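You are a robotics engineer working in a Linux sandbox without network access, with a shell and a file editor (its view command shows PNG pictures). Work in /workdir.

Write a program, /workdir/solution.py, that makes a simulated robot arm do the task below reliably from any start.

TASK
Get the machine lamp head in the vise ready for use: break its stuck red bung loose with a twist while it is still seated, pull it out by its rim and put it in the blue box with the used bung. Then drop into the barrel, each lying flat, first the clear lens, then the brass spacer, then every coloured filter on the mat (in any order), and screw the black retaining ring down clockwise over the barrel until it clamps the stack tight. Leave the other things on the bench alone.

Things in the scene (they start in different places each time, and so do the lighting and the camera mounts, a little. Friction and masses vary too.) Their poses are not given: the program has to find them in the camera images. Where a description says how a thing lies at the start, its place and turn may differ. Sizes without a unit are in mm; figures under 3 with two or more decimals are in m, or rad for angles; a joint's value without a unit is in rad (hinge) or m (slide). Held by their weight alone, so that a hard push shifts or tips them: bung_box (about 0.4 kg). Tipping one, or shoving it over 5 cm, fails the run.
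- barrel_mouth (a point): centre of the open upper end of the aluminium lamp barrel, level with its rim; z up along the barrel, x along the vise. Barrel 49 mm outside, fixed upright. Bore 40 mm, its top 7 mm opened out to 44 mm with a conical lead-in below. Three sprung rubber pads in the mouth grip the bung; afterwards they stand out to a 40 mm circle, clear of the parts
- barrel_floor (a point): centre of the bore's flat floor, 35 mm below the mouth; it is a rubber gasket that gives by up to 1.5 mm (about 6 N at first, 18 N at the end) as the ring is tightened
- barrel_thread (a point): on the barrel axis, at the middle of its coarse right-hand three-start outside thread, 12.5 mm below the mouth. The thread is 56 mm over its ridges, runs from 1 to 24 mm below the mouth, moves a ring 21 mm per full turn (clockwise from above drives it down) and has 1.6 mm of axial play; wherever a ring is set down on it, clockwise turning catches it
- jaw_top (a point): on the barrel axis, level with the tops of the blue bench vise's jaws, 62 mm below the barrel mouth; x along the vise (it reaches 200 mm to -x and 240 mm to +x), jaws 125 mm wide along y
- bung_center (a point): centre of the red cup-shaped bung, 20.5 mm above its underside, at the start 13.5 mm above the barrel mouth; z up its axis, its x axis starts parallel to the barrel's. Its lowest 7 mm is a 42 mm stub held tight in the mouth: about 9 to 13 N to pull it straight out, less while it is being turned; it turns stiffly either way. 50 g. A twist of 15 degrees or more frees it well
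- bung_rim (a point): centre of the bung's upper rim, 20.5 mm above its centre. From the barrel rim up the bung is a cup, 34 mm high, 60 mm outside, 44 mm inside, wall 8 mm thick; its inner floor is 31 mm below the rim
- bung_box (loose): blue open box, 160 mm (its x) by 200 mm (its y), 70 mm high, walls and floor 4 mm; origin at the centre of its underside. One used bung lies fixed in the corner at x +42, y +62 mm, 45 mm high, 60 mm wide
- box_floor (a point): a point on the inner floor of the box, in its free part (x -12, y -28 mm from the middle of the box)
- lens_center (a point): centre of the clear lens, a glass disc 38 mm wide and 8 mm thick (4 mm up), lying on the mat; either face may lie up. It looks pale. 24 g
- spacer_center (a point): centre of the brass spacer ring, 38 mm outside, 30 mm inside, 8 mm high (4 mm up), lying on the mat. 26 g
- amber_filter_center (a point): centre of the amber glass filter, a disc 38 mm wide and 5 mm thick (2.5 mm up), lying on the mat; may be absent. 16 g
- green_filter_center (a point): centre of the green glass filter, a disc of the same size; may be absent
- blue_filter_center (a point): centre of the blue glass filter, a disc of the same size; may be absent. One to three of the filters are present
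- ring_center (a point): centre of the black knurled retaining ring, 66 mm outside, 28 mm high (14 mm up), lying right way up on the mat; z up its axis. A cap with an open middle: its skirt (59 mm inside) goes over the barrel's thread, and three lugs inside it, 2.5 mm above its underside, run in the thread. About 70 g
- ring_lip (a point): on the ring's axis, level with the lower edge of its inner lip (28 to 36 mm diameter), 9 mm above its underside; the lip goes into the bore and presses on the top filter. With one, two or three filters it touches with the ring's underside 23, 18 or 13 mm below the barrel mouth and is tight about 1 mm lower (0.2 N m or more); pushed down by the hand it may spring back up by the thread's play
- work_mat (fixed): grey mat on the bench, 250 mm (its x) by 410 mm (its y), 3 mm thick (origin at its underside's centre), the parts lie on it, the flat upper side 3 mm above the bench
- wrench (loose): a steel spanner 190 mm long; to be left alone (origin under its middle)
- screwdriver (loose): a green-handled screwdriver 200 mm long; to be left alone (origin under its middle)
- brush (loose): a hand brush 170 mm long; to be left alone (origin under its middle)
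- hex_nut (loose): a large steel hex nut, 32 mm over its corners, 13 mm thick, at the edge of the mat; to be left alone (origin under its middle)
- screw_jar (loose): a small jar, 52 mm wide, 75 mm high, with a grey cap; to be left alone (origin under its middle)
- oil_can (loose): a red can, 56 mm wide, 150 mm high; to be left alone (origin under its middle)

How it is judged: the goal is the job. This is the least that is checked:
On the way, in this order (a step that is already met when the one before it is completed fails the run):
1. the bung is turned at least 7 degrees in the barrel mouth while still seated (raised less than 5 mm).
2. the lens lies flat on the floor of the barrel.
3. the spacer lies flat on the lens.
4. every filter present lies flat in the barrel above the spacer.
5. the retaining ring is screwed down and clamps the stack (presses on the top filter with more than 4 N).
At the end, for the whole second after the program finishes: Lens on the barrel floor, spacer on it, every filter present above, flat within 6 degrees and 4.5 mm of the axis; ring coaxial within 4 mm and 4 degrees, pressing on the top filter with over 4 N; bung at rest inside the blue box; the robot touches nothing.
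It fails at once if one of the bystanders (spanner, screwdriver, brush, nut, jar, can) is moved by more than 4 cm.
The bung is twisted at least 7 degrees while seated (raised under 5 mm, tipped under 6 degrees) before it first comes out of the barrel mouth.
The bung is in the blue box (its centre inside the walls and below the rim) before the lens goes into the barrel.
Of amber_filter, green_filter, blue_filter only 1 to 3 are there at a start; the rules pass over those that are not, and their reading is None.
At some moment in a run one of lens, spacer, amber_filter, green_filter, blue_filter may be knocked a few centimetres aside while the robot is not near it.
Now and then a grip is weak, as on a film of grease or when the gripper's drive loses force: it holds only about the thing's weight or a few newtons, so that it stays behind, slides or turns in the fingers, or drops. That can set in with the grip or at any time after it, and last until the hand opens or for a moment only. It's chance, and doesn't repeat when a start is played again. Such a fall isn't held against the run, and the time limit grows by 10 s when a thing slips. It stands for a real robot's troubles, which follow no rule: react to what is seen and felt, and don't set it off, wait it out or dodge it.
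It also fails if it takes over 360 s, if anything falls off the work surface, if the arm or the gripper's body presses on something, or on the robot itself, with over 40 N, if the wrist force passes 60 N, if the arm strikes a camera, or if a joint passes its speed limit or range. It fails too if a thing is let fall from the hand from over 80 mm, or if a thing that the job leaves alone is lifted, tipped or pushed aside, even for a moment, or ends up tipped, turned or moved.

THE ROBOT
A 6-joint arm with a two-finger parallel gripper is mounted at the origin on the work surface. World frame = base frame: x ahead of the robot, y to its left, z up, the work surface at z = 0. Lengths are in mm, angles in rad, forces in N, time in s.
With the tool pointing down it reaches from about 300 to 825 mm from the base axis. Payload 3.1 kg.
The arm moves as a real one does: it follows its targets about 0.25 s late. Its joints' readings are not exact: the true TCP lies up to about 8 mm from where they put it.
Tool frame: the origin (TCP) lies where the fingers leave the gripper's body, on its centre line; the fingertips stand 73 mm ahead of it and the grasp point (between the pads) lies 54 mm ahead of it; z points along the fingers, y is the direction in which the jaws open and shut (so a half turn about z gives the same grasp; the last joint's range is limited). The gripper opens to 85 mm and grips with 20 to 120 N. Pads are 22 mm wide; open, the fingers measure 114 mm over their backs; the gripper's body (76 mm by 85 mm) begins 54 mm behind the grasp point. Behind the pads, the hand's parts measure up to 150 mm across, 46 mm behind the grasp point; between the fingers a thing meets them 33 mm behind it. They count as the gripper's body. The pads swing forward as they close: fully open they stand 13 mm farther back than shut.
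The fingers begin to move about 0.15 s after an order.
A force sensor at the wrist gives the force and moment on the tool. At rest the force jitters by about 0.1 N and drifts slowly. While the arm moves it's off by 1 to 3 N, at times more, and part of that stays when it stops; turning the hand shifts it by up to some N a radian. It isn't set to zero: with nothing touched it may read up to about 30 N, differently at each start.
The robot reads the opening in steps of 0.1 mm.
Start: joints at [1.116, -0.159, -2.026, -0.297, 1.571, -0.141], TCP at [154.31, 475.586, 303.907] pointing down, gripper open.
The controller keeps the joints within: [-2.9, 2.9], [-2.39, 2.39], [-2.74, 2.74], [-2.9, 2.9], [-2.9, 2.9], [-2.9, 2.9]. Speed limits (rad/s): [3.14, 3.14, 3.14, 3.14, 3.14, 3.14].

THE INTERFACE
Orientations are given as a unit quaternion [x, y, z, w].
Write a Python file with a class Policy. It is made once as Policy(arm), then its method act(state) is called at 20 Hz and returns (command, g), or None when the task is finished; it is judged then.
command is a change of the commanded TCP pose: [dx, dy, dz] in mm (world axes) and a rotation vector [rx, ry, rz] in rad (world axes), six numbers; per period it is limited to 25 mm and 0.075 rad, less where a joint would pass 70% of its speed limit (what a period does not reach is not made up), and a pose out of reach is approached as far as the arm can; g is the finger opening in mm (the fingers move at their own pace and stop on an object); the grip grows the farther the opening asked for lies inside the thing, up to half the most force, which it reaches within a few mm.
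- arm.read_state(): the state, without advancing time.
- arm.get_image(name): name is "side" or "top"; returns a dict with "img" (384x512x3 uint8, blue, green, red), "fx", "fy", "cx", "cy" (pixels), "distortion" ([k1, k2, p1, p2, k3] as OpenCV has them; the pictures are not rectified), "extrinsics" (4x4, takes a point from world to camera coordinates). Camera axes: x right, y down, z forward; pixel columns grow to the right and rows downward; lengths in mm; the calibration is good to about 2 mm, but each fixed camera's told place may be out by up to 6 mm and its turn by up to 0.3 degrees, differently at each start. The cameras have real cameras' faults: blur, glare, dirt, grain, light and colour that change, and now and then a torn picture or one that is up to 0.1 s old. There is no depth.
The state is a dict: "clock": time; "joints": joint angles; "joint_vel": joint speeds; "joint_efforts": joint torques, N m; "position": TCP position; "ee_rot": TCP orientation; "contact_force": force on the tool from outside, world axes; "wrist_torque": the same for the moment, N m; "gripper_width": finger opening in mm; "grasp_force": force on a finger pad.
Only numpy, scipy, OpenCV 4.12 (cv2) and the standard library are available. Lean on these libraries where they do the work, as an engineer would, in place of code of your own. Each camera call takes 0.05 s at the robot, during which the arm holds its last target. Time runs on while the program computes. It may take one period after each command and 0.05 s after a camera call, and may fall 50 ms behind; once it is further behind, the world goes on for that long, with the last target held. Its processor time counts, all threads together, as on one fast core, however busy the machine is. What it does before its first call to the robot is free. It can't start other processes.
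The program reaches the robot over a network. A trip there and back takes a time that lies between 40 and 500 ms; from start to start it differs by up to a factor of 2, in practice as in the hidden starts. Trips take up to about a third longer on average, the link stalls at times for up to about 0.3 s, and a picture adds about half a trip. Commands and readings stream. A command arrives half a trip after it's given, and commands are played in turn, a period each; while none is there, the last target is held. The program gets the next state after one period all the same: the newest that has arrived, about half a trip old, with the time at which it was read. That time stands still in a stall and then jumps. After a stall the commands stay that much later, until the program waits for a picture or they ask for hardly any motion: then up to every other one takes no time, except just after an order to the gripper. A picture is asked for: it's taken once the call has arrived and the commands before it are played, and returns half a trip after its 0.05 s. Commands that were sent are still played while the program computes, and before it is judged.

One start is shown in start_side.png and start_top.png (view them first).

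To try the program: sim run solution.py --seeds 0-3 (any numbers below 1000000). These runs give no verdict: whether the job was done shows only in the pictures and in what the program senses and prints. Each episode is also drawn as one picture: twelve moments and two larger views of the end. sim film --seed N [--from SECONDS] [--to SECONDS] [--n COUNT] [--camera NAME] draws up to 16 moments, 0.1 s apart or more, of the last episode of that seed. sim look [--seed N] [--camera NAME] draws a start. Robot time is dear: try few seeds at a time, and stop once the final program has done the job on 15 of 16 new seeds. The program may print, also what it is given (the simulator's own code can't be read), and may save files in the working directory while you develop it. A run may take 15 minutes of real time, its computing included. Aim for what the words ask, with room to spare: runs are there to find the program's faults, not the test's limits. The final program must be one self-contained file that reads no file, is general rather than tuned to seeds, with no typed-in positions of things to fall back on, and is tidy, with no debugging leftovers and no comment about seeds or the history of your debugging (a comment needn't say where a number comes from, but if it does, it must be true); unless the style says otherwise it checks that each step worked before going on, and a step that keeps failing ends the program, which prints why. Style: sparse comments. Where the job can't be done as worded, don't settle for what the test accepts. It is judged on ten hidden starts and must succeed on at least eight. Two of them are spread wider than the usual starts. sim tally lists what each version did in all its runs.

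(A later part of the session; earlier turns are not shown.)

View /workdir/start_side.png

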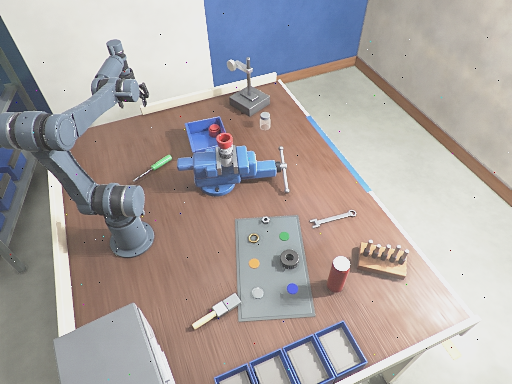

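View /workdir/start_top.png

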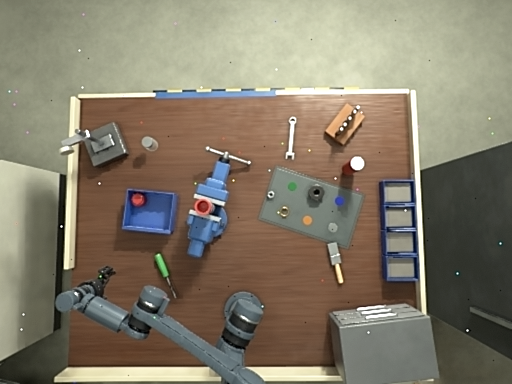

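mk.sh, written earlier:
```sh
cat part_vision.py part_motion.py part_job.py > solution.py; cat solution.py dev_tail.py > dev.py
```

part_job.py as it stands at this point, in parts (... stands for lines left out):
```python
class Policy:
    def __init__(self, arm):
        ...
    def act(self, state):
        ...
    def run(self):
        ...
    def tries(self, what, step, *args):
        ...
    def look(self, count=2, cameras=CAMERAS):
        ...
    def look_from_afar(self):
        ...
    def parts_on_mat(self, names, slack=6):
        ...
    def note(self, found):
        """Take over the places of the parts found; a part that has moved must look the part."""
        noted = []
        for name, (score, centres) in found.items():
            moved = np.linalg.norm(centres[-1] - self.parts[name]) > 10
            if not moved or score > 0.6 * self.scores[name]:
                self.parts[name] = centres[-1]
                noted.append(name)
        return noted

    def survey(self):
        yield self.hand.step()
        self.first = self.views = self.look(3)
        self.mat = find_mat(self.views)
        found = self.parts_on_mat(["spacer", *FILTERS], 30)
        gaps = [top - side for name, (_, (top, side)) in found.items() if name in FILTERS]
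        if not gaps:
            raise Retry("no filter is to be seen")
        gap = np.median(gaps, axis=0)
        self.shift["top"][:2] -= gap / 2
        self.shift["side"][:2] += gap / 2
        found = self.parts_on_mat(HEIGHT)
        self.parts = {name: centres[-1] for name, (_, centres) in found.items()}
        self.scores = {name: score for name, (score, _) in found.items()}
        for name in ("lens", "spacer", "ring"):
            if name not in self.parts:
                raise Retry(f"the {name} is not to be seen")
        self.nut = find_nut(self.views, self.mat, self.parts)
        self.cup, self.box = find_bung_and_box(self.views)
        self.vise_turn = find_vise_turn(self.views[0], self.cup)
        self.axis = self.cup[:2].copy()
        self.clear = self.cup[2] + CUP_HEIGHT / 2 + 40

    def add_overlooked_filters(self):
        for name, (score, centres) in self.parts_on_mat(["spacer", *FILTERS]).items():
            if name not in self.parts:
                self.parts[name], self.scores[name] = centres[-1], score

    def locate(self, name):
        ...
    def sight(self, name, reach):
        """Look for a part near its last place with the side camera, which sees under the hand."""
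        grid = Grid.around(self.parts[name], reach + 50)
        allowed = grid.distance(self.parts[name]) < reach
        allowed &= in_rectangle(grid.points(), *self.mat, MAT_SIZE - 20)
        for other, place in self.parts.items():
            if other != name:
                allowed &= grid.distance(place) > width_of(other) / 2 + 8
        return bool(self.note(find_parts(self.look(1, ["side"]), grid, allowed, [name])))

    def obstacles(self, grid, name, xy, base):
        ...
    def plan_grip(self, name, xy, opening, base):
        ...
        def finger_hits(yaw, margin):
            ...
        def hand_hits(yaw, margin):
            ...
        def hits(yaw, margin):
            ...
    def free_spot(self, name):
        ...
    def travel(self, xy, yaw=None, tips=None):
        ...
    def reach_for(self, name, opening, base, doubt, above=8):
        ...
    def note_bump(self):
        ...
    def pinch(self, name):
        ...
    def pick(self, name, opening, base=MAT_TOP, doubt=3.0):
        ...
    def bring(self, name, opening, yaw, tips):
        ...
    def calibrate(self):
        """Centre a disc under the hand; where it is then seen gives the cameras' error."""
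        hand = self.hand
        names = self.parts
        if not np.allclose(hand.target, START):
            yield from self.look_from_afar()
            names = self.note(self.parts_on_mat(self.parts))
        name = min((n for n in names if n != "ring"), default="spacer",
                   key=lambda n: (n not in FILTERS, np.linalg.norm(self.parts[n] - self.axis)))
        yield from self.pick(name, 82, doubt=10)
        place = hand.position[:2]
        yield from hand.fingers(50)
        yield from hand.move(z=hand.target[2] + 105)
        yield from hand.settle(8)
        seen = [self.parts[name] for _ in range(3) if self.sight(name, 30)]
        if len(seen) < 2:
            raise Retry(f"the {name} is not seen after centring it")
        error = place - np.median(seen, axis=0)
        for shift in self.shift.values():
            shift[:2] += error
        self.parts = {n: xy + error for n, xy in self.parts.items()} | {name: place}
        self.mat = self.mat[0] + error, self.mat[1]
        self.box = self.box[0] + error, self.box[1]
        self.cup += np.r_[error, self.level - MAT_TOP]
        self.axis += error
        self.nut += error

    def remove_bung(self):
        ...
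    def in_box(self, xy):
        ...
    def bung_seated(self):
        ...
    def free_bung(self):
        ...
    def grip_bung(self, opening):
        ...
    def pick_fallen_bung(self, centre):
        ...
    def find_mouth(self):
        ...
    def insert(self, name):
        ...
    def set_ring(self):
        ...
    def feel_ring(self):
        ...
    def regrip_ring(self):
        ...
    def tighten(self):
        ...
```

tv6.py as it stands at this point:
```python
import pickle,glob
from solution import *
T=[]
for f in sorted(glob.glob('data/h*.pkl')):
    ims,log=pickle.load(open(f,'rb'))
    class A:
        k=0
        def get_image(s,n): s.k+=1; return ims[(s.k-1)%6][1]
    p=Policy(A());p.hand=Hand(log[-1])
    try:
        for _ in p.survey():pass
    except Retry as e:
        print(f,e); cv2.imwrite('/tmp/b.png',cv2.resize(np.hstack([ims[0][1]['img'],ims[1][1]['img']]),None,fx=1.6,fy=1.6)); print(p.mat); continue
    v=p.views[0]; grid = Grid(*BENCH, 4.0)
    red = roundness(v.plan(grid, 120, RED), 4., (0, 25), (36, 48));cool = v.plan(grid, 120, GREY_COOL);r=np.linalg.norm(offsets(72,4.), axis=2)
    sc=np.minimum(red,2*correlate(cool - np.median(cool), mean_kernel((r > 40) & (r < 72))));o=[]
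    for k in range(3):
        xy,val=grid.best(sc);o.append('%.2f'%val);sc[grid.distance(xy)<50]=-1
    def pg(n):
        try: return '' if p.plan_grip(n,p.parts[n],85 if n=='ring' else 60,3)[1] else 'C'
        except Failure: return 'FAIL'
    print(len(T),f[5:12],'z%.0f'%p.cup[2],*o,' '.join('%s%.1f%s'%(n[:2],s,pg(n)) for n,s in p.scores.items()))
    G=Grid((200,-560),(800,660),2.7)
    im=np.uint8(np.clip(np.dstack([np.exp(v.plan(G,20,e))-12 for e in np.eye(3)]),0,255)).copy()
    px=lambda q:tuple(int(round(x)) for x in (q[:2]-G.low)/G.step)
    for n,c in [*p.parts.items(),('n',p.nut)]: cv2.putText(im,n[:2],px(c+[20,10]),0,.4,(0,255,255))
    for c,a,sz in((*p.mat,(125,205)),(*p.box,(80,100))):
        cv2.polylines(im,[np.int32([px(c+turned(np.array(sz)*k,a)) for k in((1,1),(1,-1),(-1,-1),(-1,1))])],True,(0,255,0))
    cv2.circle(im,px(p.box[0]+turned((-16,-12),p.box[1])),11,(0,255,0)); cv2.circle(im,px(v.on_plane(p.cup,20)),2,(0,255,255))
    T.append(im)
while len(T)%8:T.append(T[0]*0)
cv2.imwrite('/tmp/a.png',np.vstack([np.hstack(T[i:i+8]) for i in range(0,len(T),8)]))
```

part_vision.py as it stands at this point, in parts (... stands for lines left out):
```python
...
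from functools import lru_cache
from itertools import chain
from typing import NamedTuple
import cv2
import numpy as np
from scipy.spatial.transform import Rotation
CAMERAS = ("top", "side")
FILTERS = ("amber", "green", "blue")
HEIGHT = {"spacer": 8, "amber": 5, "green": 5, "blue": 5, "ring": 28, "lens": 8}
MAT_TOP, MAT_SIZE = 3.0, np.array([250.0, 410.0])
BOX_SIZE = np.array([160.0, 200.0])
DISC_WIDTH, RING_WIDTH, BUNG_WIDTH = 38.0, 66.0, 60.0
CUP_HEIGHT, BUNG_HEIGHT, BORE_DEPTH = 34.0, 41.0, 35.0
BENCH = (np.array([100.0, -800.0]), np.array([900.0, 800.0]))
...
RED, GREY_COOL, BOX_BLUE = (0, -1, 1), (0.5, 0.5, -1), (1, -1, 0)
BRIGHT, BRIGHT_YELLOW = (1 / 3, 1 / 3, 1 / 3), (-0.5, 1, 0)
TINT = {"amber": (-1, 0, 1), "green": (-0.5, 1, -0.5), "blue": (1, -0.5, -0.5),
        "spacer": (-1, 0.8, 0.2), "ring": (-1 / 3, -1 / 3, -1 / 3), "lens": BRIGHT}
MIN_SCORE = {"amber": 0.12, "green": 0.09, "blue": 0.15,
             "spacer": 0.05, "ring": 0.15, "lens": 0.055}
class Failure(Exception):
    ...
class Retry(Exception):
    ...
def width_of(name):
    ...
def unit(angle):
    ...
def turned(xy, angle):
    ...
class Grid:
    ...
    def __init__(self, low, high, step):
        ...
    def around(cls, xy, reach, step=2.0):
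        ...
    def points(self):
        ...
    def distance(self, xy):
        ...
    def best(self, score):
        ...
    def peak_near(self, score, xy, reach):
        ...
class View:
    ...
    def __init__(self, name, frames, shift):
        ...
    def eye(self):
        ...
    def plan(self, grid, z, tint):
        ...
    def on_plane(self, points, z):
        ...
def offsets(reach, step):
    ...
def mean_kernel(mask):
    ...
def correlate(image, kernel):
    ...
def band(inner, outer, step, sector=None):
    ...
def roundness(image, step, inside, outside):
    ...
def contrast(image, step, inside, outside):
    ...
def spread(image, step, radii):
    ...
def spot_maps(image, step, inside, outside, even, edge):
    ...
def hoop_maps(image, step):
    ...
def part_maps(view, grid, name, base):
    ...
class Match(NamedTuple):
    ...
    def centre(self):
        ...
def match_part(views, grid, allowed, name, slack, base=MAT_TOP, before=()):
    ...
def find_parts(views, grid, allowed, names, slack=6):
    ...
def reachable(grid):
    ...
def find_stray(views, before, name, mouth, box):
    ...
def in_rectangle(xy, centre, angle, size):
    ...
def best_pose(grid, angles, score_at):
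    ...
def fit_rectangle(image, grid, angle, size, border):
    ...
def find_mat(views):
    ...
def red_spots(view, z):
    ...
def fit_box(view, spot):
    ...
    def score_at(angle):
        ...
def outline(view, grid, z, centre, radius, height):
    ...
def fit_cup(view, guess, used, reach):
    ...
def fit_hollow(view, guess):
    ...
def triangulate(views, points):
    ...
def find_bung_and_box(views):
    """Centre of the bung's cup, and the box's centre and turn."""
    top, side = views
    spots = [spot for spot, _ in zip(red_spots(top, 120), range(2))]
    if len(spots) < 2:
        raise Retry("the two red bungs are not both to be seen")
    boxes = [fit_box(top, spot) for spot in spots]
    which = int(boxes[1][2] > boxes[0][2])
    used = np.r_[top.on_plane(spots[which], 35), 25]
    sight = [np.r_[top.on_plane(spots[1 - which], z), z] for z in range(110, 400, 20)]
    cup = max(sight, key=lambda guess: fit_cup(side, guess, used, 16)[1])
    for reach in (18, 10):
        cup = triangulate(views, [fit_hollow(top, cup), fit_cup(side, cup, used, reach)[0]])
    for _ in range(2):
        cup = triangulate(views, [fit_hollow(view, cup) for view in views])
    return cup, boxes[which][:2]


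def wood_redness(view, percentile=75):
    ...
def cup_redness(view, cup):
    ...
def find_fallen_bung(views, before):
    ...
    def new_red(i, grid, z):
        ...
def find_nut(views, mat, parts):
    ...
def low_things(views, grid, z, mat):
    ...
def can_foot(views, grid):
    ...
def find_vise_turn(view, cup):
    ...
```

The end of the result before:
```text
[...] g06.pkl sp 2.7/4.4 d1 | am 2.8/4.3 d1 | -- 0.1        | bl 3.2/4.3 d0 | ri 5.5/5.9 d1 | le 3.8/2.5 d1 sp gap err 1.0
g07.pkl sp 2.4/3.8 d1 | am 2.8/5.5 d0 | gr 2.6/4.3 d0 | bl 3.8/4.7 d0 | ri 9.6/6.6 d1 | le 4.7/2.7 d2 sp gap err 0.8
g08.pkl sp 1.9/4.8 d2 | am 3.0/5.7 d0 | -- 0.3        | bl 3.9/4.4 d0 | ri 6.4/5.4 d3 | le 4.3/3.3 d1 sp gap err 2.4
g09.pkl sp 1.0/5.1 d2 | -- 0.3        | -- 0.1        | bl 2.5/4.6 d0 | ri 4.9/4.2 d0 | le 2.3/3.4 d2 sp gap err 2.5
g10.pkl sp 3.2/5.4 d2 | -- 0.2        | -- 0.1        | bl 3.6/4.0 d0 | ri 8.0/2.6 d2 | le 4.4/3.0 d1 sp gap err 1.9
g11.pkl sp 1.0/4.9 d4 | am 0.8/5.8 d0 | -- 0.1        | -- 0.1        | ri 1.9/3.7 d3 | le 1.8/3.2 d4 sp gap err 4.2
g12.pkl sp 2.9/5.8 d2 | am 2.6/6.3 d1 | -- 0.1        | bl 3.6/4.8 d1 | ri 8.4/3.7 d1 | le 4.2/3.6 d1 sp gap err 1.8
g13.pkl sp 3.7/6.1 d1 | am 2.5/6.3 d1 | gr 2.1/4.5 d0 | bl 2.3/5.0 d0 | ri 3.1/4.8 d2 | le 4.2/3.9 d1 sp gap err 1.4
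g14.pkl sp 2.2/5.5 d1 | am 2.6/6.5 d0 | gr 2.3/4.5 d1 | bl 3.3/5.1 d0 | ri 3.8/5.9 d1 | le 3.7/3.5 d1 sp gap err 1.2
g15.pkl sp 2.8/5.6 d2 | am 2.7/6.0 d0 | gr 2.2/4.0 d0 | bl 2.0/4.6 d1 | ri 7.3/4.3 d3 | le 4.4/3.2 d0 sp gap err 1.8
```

```bash
cd /workdir && python3 - <<'E'
s=open('part_job.py').read()
def rep(a,b):
    global s
    assert a in s,a
    s=s.replace(a,b)
rep('''        for name, (score, centres) in found.items():
            moved = np.linalg.norm(centres[-1] - self.parts[name]) > 10
            if not moved or score > 0.6 * self.scores[name]:
                self.parts[name] = centres[-1]
                noted.append(name)
''','''        for name, match in found.items():
            pairs = zip(match.scores[::-1], self.scores[name][::-1])
            alike = any(first > 1.5 and now > 0.6 * first for now, first in pairs)
            if alike or np.linalg.norm(match.centre - self.parts[name]) < 10:
                self.parts[name] = match.centre
                noted.append(name)
''')
rep('''        gaps = [top - side for name, (_, (top, side)) in found.items() if name in FILTERS]
        if not gaps:
            raise Retry("no filter is to be seen")
        gap = np.median(gaps, axis=0)
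''','''        filters = [match for name, match in found.items() if name in FILTERS]
        if not filters:
            raise Retry("no filter is to be seen")
        shared = [match for match in filters if min(match.scores) > 0.7] or found.values()
        gap = np.median([match.centres[0] - match.centres[1] for match in shared], axis=0)
''')
rep('''{name: centres[-1] for name, (_, centres) in found.items()}''','{name: match.centre for name, match in found.items()}')
rep('''{name: score for name, (score, _) in found.items()}''','{name: match.scores for name, match in found.items()}')
rep('''        for name, (score, centres) in self.parts_on_mat(["spacer", *FILTERS]).items():
            if name not in self.parts:
                self.parts[name], self.scores[name] = centres[-1], score
''','''        for name, match in self.parts_on_mat(["spacer", *FILTERS]).items():
            if name not in self.parts and min(match.scores) > 0.3:
                self.parts[name], self.scores[name] = match.centre, match.scores
''')
rep('''                   key=lambda n: (n not in FILTERS, np.linalg.norm(self.parts[n] - self.axis)))
''','''                   key=lambda n: (self.scores[n][-1] < 2.5, n not in FILTERS,
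                                  np.linalg.norm(self.parts[n] - self.axis)))
''')
rep('''        grid = Grid.around(self.parts[name], reach + 50)
''','''        if self.scores[name][-1] < 1.5:
            return False
        grid = Grid.around(self.parts[name], reach + 50)
''')
open('part_job.py','w').write(s)
s=open('tv6.py').read()
s=s.replace("(n[:2],s,pg","(n[:2],np.mean(s),pg")
open('tv6.py','w').write(s)
E
sh mk.sh; python3 tv6.py
```

View /tmp/a.png

```text
0 h000137 z226 0.97 0.84 0.28 sp4.6 bl4.4 ri6.6 le3.8
1 h0c64ab z231 1.05 0.89 0.22 sp4.0 gr3.5 bl4.2 ri7.6 le4.0
2 h177c0e z229 0.88 0.83 0.23 sp3.5 am4.7 gr3.4 ri6.6 le4.0
3 h34e317 z227 0.92 0.84 0.24 sp3.5 gr3.2 ri3.7 le4.0
4 h5283d9 z222 0.99 0.83 0.24 sp4.2 am4.7 bl4.4 ri7.6 le3.9
5 h6ec9ee z229 0.77 0.74 0.24 sp3.3 am3.6 gr3.3 bl4.0 ri5.2 le3.6
6 h712aa5 z232 0.90 0.87 0.23 sp4.2 am4.5 gr3.5 bl4.2 ri6.5 le3.9
7 h714ff4 z231 0.86 0.76 0.32 sp3.8 am4.5 bl4.1 ri8.1 le3.9
8 h7531f9 z232 0.40 0.39 0.11 sp3.9 gr2.9 bl3.3 ri2.9 le3.5
9 h830658 z233 0.94 0.93 0.22 sp3.2 am4.1 bl4.3 ri5.8 le4.0
10 h8c17a8 z229 0.73 0.52 0.23 sp3.3 am4.2 gr2.9 ri4.5 le3.2
11 h957119 z226 0.66 0.65 0.21 sp3.2 am4.3 gr3.2 bl3.9 ri4.1 le3.6
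12 h9867ec z231 0.94 0.80 0.28 sp3.3 am4.5 gr3.6 bl4.2 ri6.0 le4.2
13 h9be976 z229 0.84 0.84 0.31 sp4.2 bl4.4 ri6.6 le3.3
14 ha0796e z231 0.90 0.76 0.23 sp3.9 am4.4 gr3.4 bl4.2 ri6.7 le4.2
15 ha21f2d z226 0.67 0.28 0.24 sp2.8 am3.4C gr1.5 ri3.9 le2.2
16 ha908e0 z227 0.62 0.57 0.26 sp3.6 am4.3 gr3.3 bl3.7 ri6.2 le3.3
17 haf2348 z228 1.05 0.81 0.19 sp4.0 am4.1 ri6.8 le4.2
18 hb7cf83 z227 0.99 0.83 0.25 sp4.1 am4.6 gr3.1 bl4.5 ri6.8 le4.1
19 hb7e793 z230 0.75 0.74 0.23 sp3.0 am3.7 gr2.6 bl3.5 ri4.6 le3.1
20 hb8bfa8 z229 0.76 0.72 0.22 sp3.9 am3.9 gr3.3 bl3.5 ri4.6 le3.6
21 hc1acbd z232 0.83 0.79 0.23 sp4.5 am4.5 ri7.0 le3.6
22 hc55330 z229 0.67 0.67 0.32 sp4.2 am4.5 gr3.4 bl4.2 ri7.2 le3.7
23 hc953ed z225 1.01 0.86 0.18 sp3.4 gr3.2 bl4.1 ri6.5 le3.9
24 hce99a5 z233 0.82 0.80 0.22 sp3.6 am4.5 bl4.2 ri7.2 le3.8
25 hdb1d65 z228 0.50 0.46 0.21 sp3.7 am3.3 gr2.2 bl2.7 ri2.1 le3.0
26 heade36 z230 0.76 0.73 0.15 sp3.7 bl3.9 ri4.4 le3.8
27 hef7153 z236 0.95 0.71 0.25 sp3.6 am4.5 ri5.7 le3.9
28 hf0e760 z228 0.87 0.79 0.23 sp4.0 am4.3 ri6.5 le3.8
29 hf48b6f z222 0.39 0.32 0.20 sp3.6 am4.0 gr2.9 bl3.4 ri4.2 le2.7
30 hfeab87 z226 0.95 0.82 0.27 sp4.1 am4.3 bl4.1 ri7.9 le3.9
31 hfeef3d z222 0.60 0.43 0.22 sp2.6 am3.8 ri4.7 le2.6
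```

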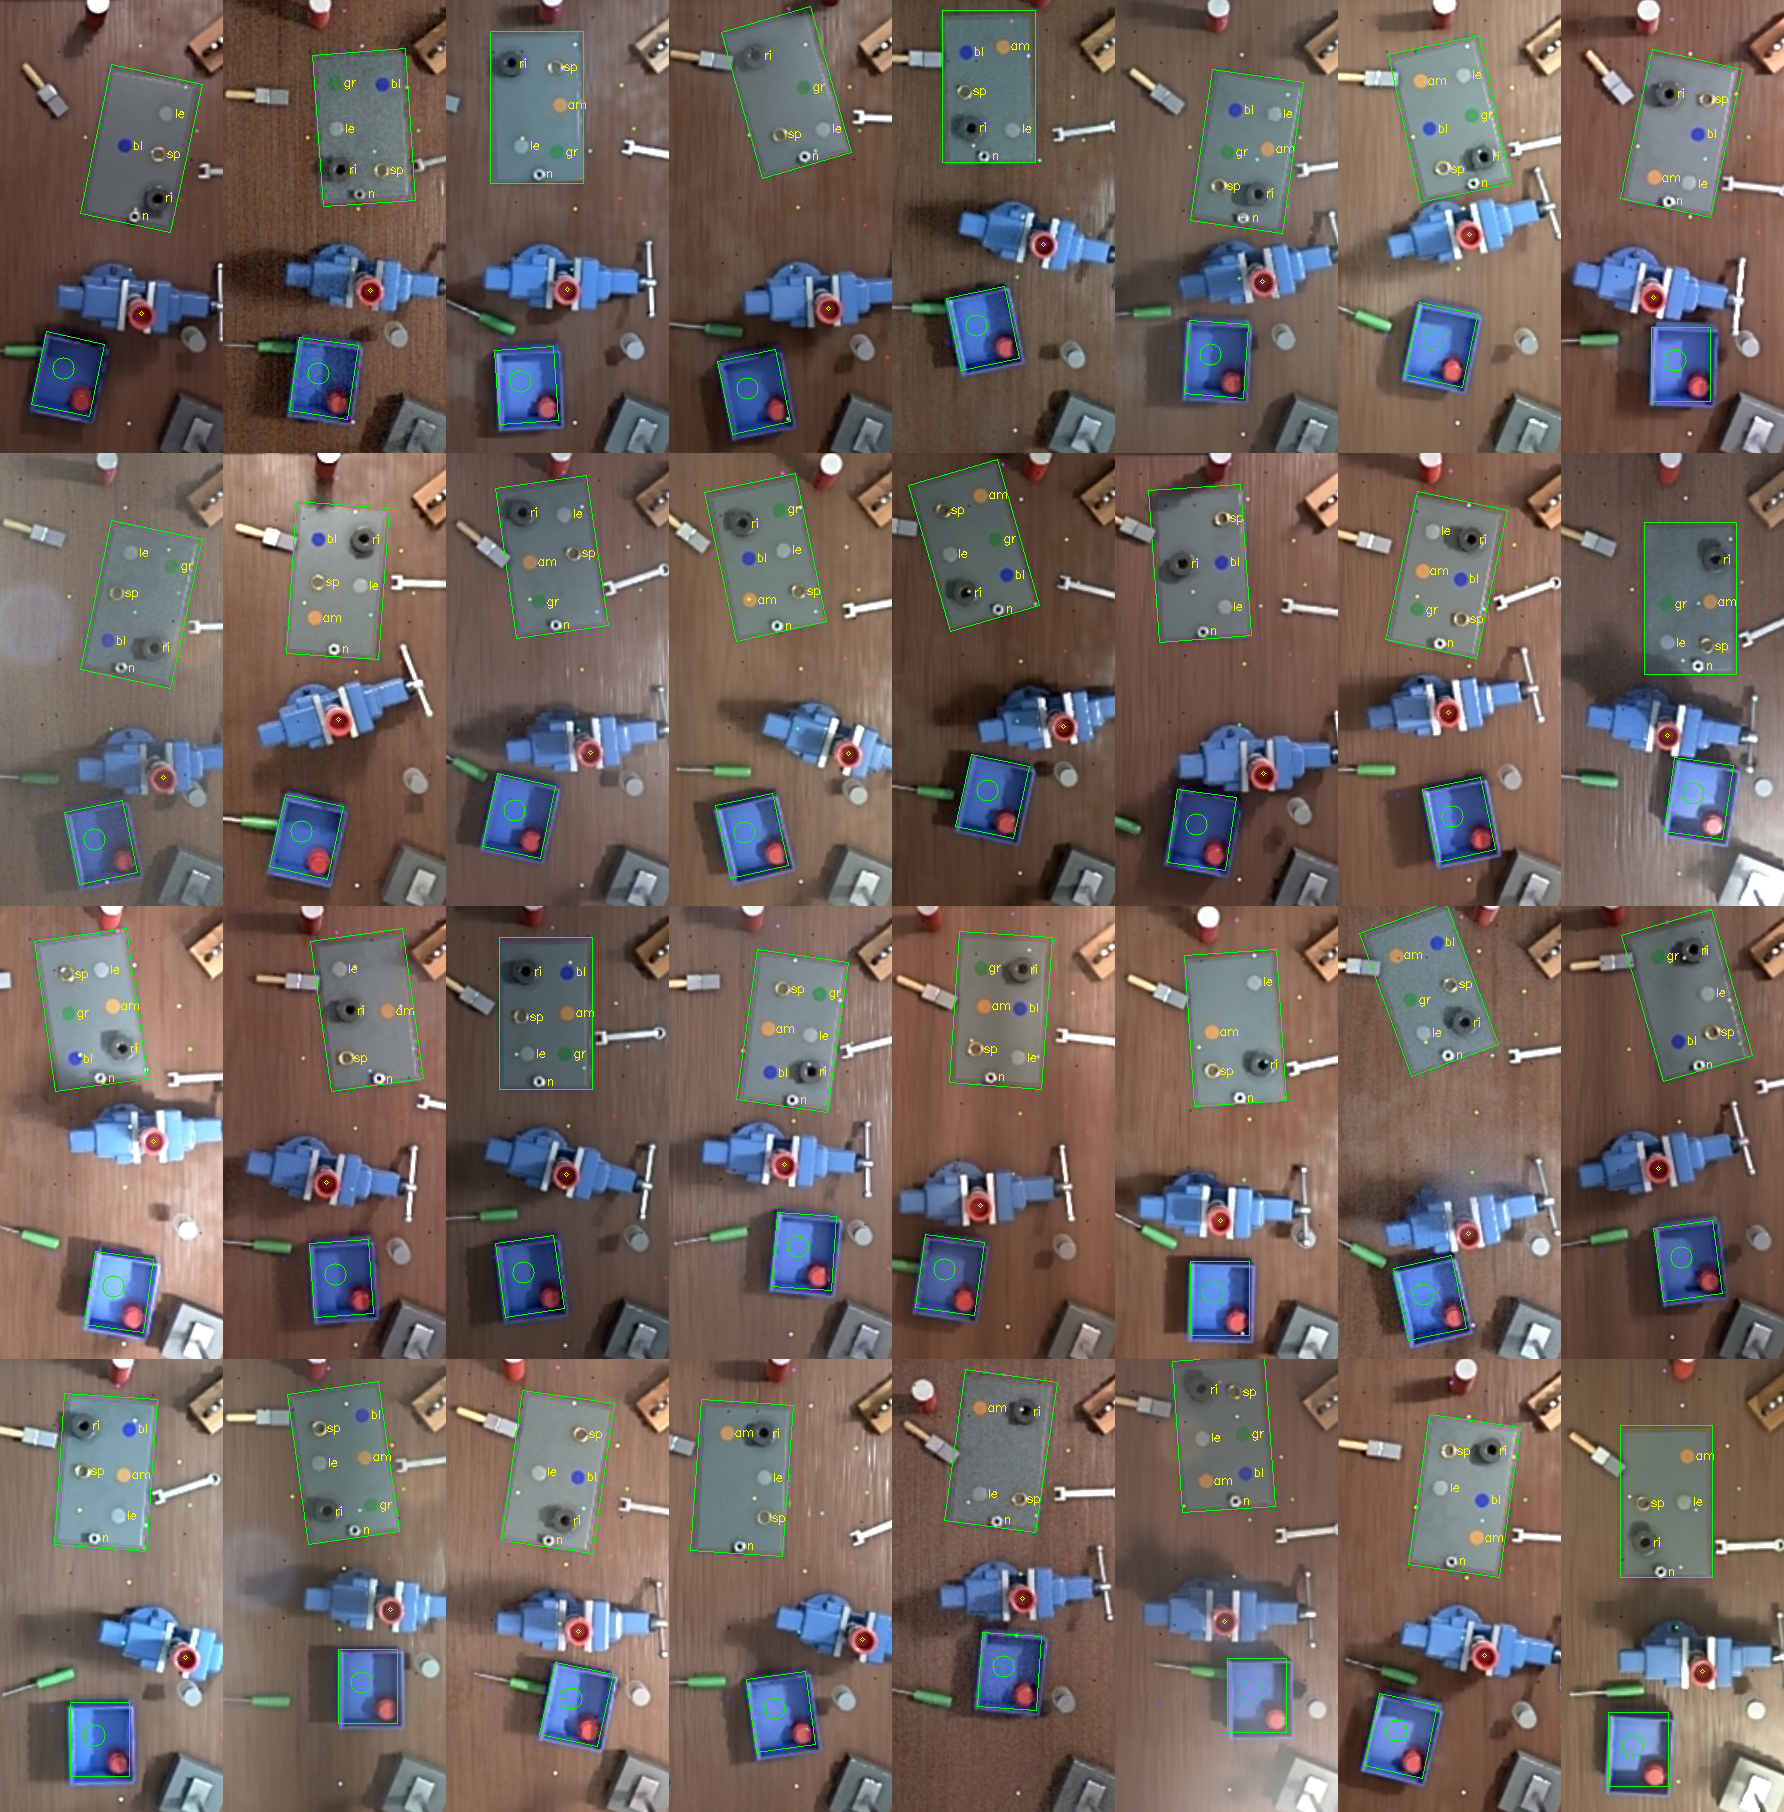

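```bash
cd /workdir && python3 - <<'E'
s=open('part_vision.py').read()
def rep(a,b):
    global s
    assert a in s,a
    s=s.replace(a,b)
rep("zip(red_spots(top, 120), range(2))]","zip(red_spots(top, 120), range(3))]")
rep('''    which = int(boxes[1][2] > boxes[0][2])
    used = np.r_[top.on_plane(spots[which], 35), 25]
    sight = [np.r_[top.on_plane(spots[1 - which], z), z] for z in range(110, 400, 20)]
''','''    which = np.argmax([score for _, _, score in boxes])
    used = np.r_[top.on_plane(spots.pop(which), 35), 25]
    sight = [np.r_[top.on_plane(spots[0], z), z] for z in range(110, 400, 20)]
''')
open('part_vision.py','w').write(s)
E
sh mk.sh; python3 tv6.py | cut -c1-16 | tr '\n' ' '; ls *.py; grep -l "data/h" *.py
```

```text
0 h000137 z226 0 1 h0c64ab z231 1 2 h177c0e z229 0 3 h34e317 z227 0 4 h5283d9 z222 0 5 h6ec9ee z229 0 6 h712aa5 z232 0 7 h714ff4 z231 0 8 h7531f9 z232 0 9 h830658 z233 0 10 h8c17a8 z229  11 h957119 z226  12 h9867ec z231  13 h9be976 z229  14 ha0796e z231  15 ha21f2d z226  16 ha908e0 z227  17 haf2348 z228  18 hb7cf83 z227  19 hb7e793 z230  20 hb8bfa8 z229  21 hc1acbd z232  22 hc55330 z229  23 hc953ed z225  24 hce99a5 z233  25 hdb1d65 z228  26 heade36 z230  27 hef7153 z236  28 hf0e760 z228  29 hf48b6f z222  30 hfeab87 z226  31 hfeef3d z222  dev.py
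dev2.py
dev3.py
dev_tail.py
diag.py
e2.py
exp1.py
exp2.py
grab.py
inject.py
part_job.py
part_motion.py
part_vision.py
pl.py
sh.py
show.py
solution.py
tb.py
tc.py
tf.py
tl.py
tm.py
tv.py
tv2.py
tv3.py
tv4.py
tv5.py
tv6.py
v0.py
grab.py
tm.py
tv6.py
```

```bash
cd /workdir && cat grab.py; sed -i "s#data/h#data/k#" grab.py; sim run grab.py --seeds 232-263 | tail -4; sed -i "s#glob.glob('data/h\*.pkl')#glob.glob('data/%s*.pkl'%__import__('sys').argv[1])#" tv6.py; python3 tv6.py k
```

View /tmp/a.png

```text
import numpy as np, pickle, os, time
class Policy:
    def __init__(s, arm):
        s.arm=arm; s.n=0; s.log=[]
    def act(s, st):
        s.n+=1
        s.log.append(st)
        if s.n<4: return [0]*6, 85
        ims=[]
        for i in range(3):
            for c in ('top','side'):
                ims.append((c,s.arm.get_image(c)))
        st2=s.arm.read_state()
        print([x['clock'] for x in s.log], st2['clock'])
        k=len([f for f in os.listdir('data') if f.startswith('g')])
        pickle.dump((ims,s.log),open('data/h%s.pkl'%os.urandom(3).hex(),'wb'))
        if False:
            print(st)
            for c,i in ims[:2]: print(c,{a:b for a,b in i.items() if a!='img'})
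        return None
seed 261 drawn, picture: /workdir/pics/film_104_261.png
seed 262 drawn, picture: /workdir/pics/film_104_262.png
seed 263 drawn, picture: /workdir/pics/film_104_263.png
32 run
0 k0fc54e z228 0.83 0.80 0.22 sp4.2 am4.6 gr3.3 bl4.3 ri7.0 le4.1
1 k1966fa z230 0.87 0.86 0.23 sp4.1 gr3.4 bl4.4 ri5.7 le3.9
2 k1973df z224 0.89 0.86 0.22 sp4.4 bl3.8 ri4.9 le4.0
3 k1d9791 z229 0.47 0.23 0.11 sp3.1 gr2.8 bl3.6 ri4.0 le3.3
4 k2a876c z231 0.52 0.39 0.11 sp4.2 bl3.9 ri4.7 le3.7
5 k33d133 z231 0.82 0.42 0.41 sp3.2 bl3.9C ri7.2 le3.6
6 k3ccecd z225 0.67 0.61 0.24 sp2.4 am3.4 gr2.1 bl2.9 ri1.7 le3.0
7 k402363 z229 0.92 0.90 0.23 sp3.6 am4.3 gr3.3 bl4.3 ri6.4 le4.1
8 k44a427 z232 0.87 0.86 0.21 sp3.3 am4.3 ri6.1 le4.4
9 k4a3580 z230 0.69 0.69 0.20 sp3.2 am4.2 gr3.3 ri5.8 le3.6
10 k4ae092 z228 0.91 0.76 0.21 sp3.4 gr3.3 ri5.6 le4.2
11 k5a62ce z225 0.93 0.92 0.34 sp4.7 am4.6 bl4.4 ri6.3 le4.0
12 k64b1db z232 0.57 0.43 0.24 sp4.1 am4.3 gr3.0 bl2.8 ri3.6 le2.9
13 k64d433 z228 0.51 0.51 0.19 sp2.5 am3.8 gr3.1 bl3.3 ri5.7 le2.2
14 k6c3e4b z228 0.75 0.67 0.24 sp3.7 am4.1 gr3.5 bl3.9 ri5.6 le3.8
15 k6c7c21 z227 0.85 0.69 0.31 sp2.5 am3.2 gr1.8 bl3.0 ri2.9 le3.5
16 k7793fe z229 0.87 0.80 0.30 sp3.4 am4.7 bl4.4 ri7.0 le4.2
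17 k7a58b9 z231 0.83 0.68 0.24 sp3.4 am4.1 ri6.0 le4.0
18 k8ab6e4 z231 0.72 0.72 0.19 sp3.6 am3.8 gr2.7 bl3.6 ri4.5 le3.5
19 kaa9009 z234 0.76 0.74 0.22 sp3.3 am4.3 bl4.3 ri6.0 le4.1
20 kad0490 z228 0.96 0.88 0.23 sp3.9 am3.7 gr2.7 ri4.3 le3.5
21 kadf9a6 z228 0.85 0.72 0.25 sp3.9 am4.2 ri7.0 le6.6C
22 kb0bdc8 z230 0.82 0.70 0.21 sp3.3 am4.6 gr3.7 bl4.3 ri4.6 le3.8
23 kb70747 z228 0.49 0.36 0.18 sp2.7 am3.8 gr2.5 bl3.3 ri2.8 le3.1
24 kb8e1e9 z228 0.46 0.40 0.18 sp3.4 am4.0 gr2.7 ri3.1 le3.4
25 kc193d3 z228 0.65 0.54 0.14 sp3.7 am4.2 gr3.4 bl3.9 ri7.1 le2.9
26 kc4b041 z227 1.00 0.79 0.25 sp3.5 gr2.7 ri5.5 le4.0
27 kdbb9ce z227 0.78 0.77 0.22 sp4.2 gr3.3 bl4.2 ri5.5 le4.1
28 ke0cc5f z230 0.80 0.72 0.29 sp4.0 am4.3 bl4.0 ri3.5 le4.2
29 ke2522f z228 0.59 0.55 0.15 sp3.3 gr2.9 ri3.4 le3.7
30 kfc2c3c z225 0.87 0.81 0.32 sp3.9 am4.2 ri6.9 le3.7
31 kfde477 z231 0.97 0.85 0.29 sp4.1 am4.3 gr3.5 bl4.1 ri4.9 le3.9
```

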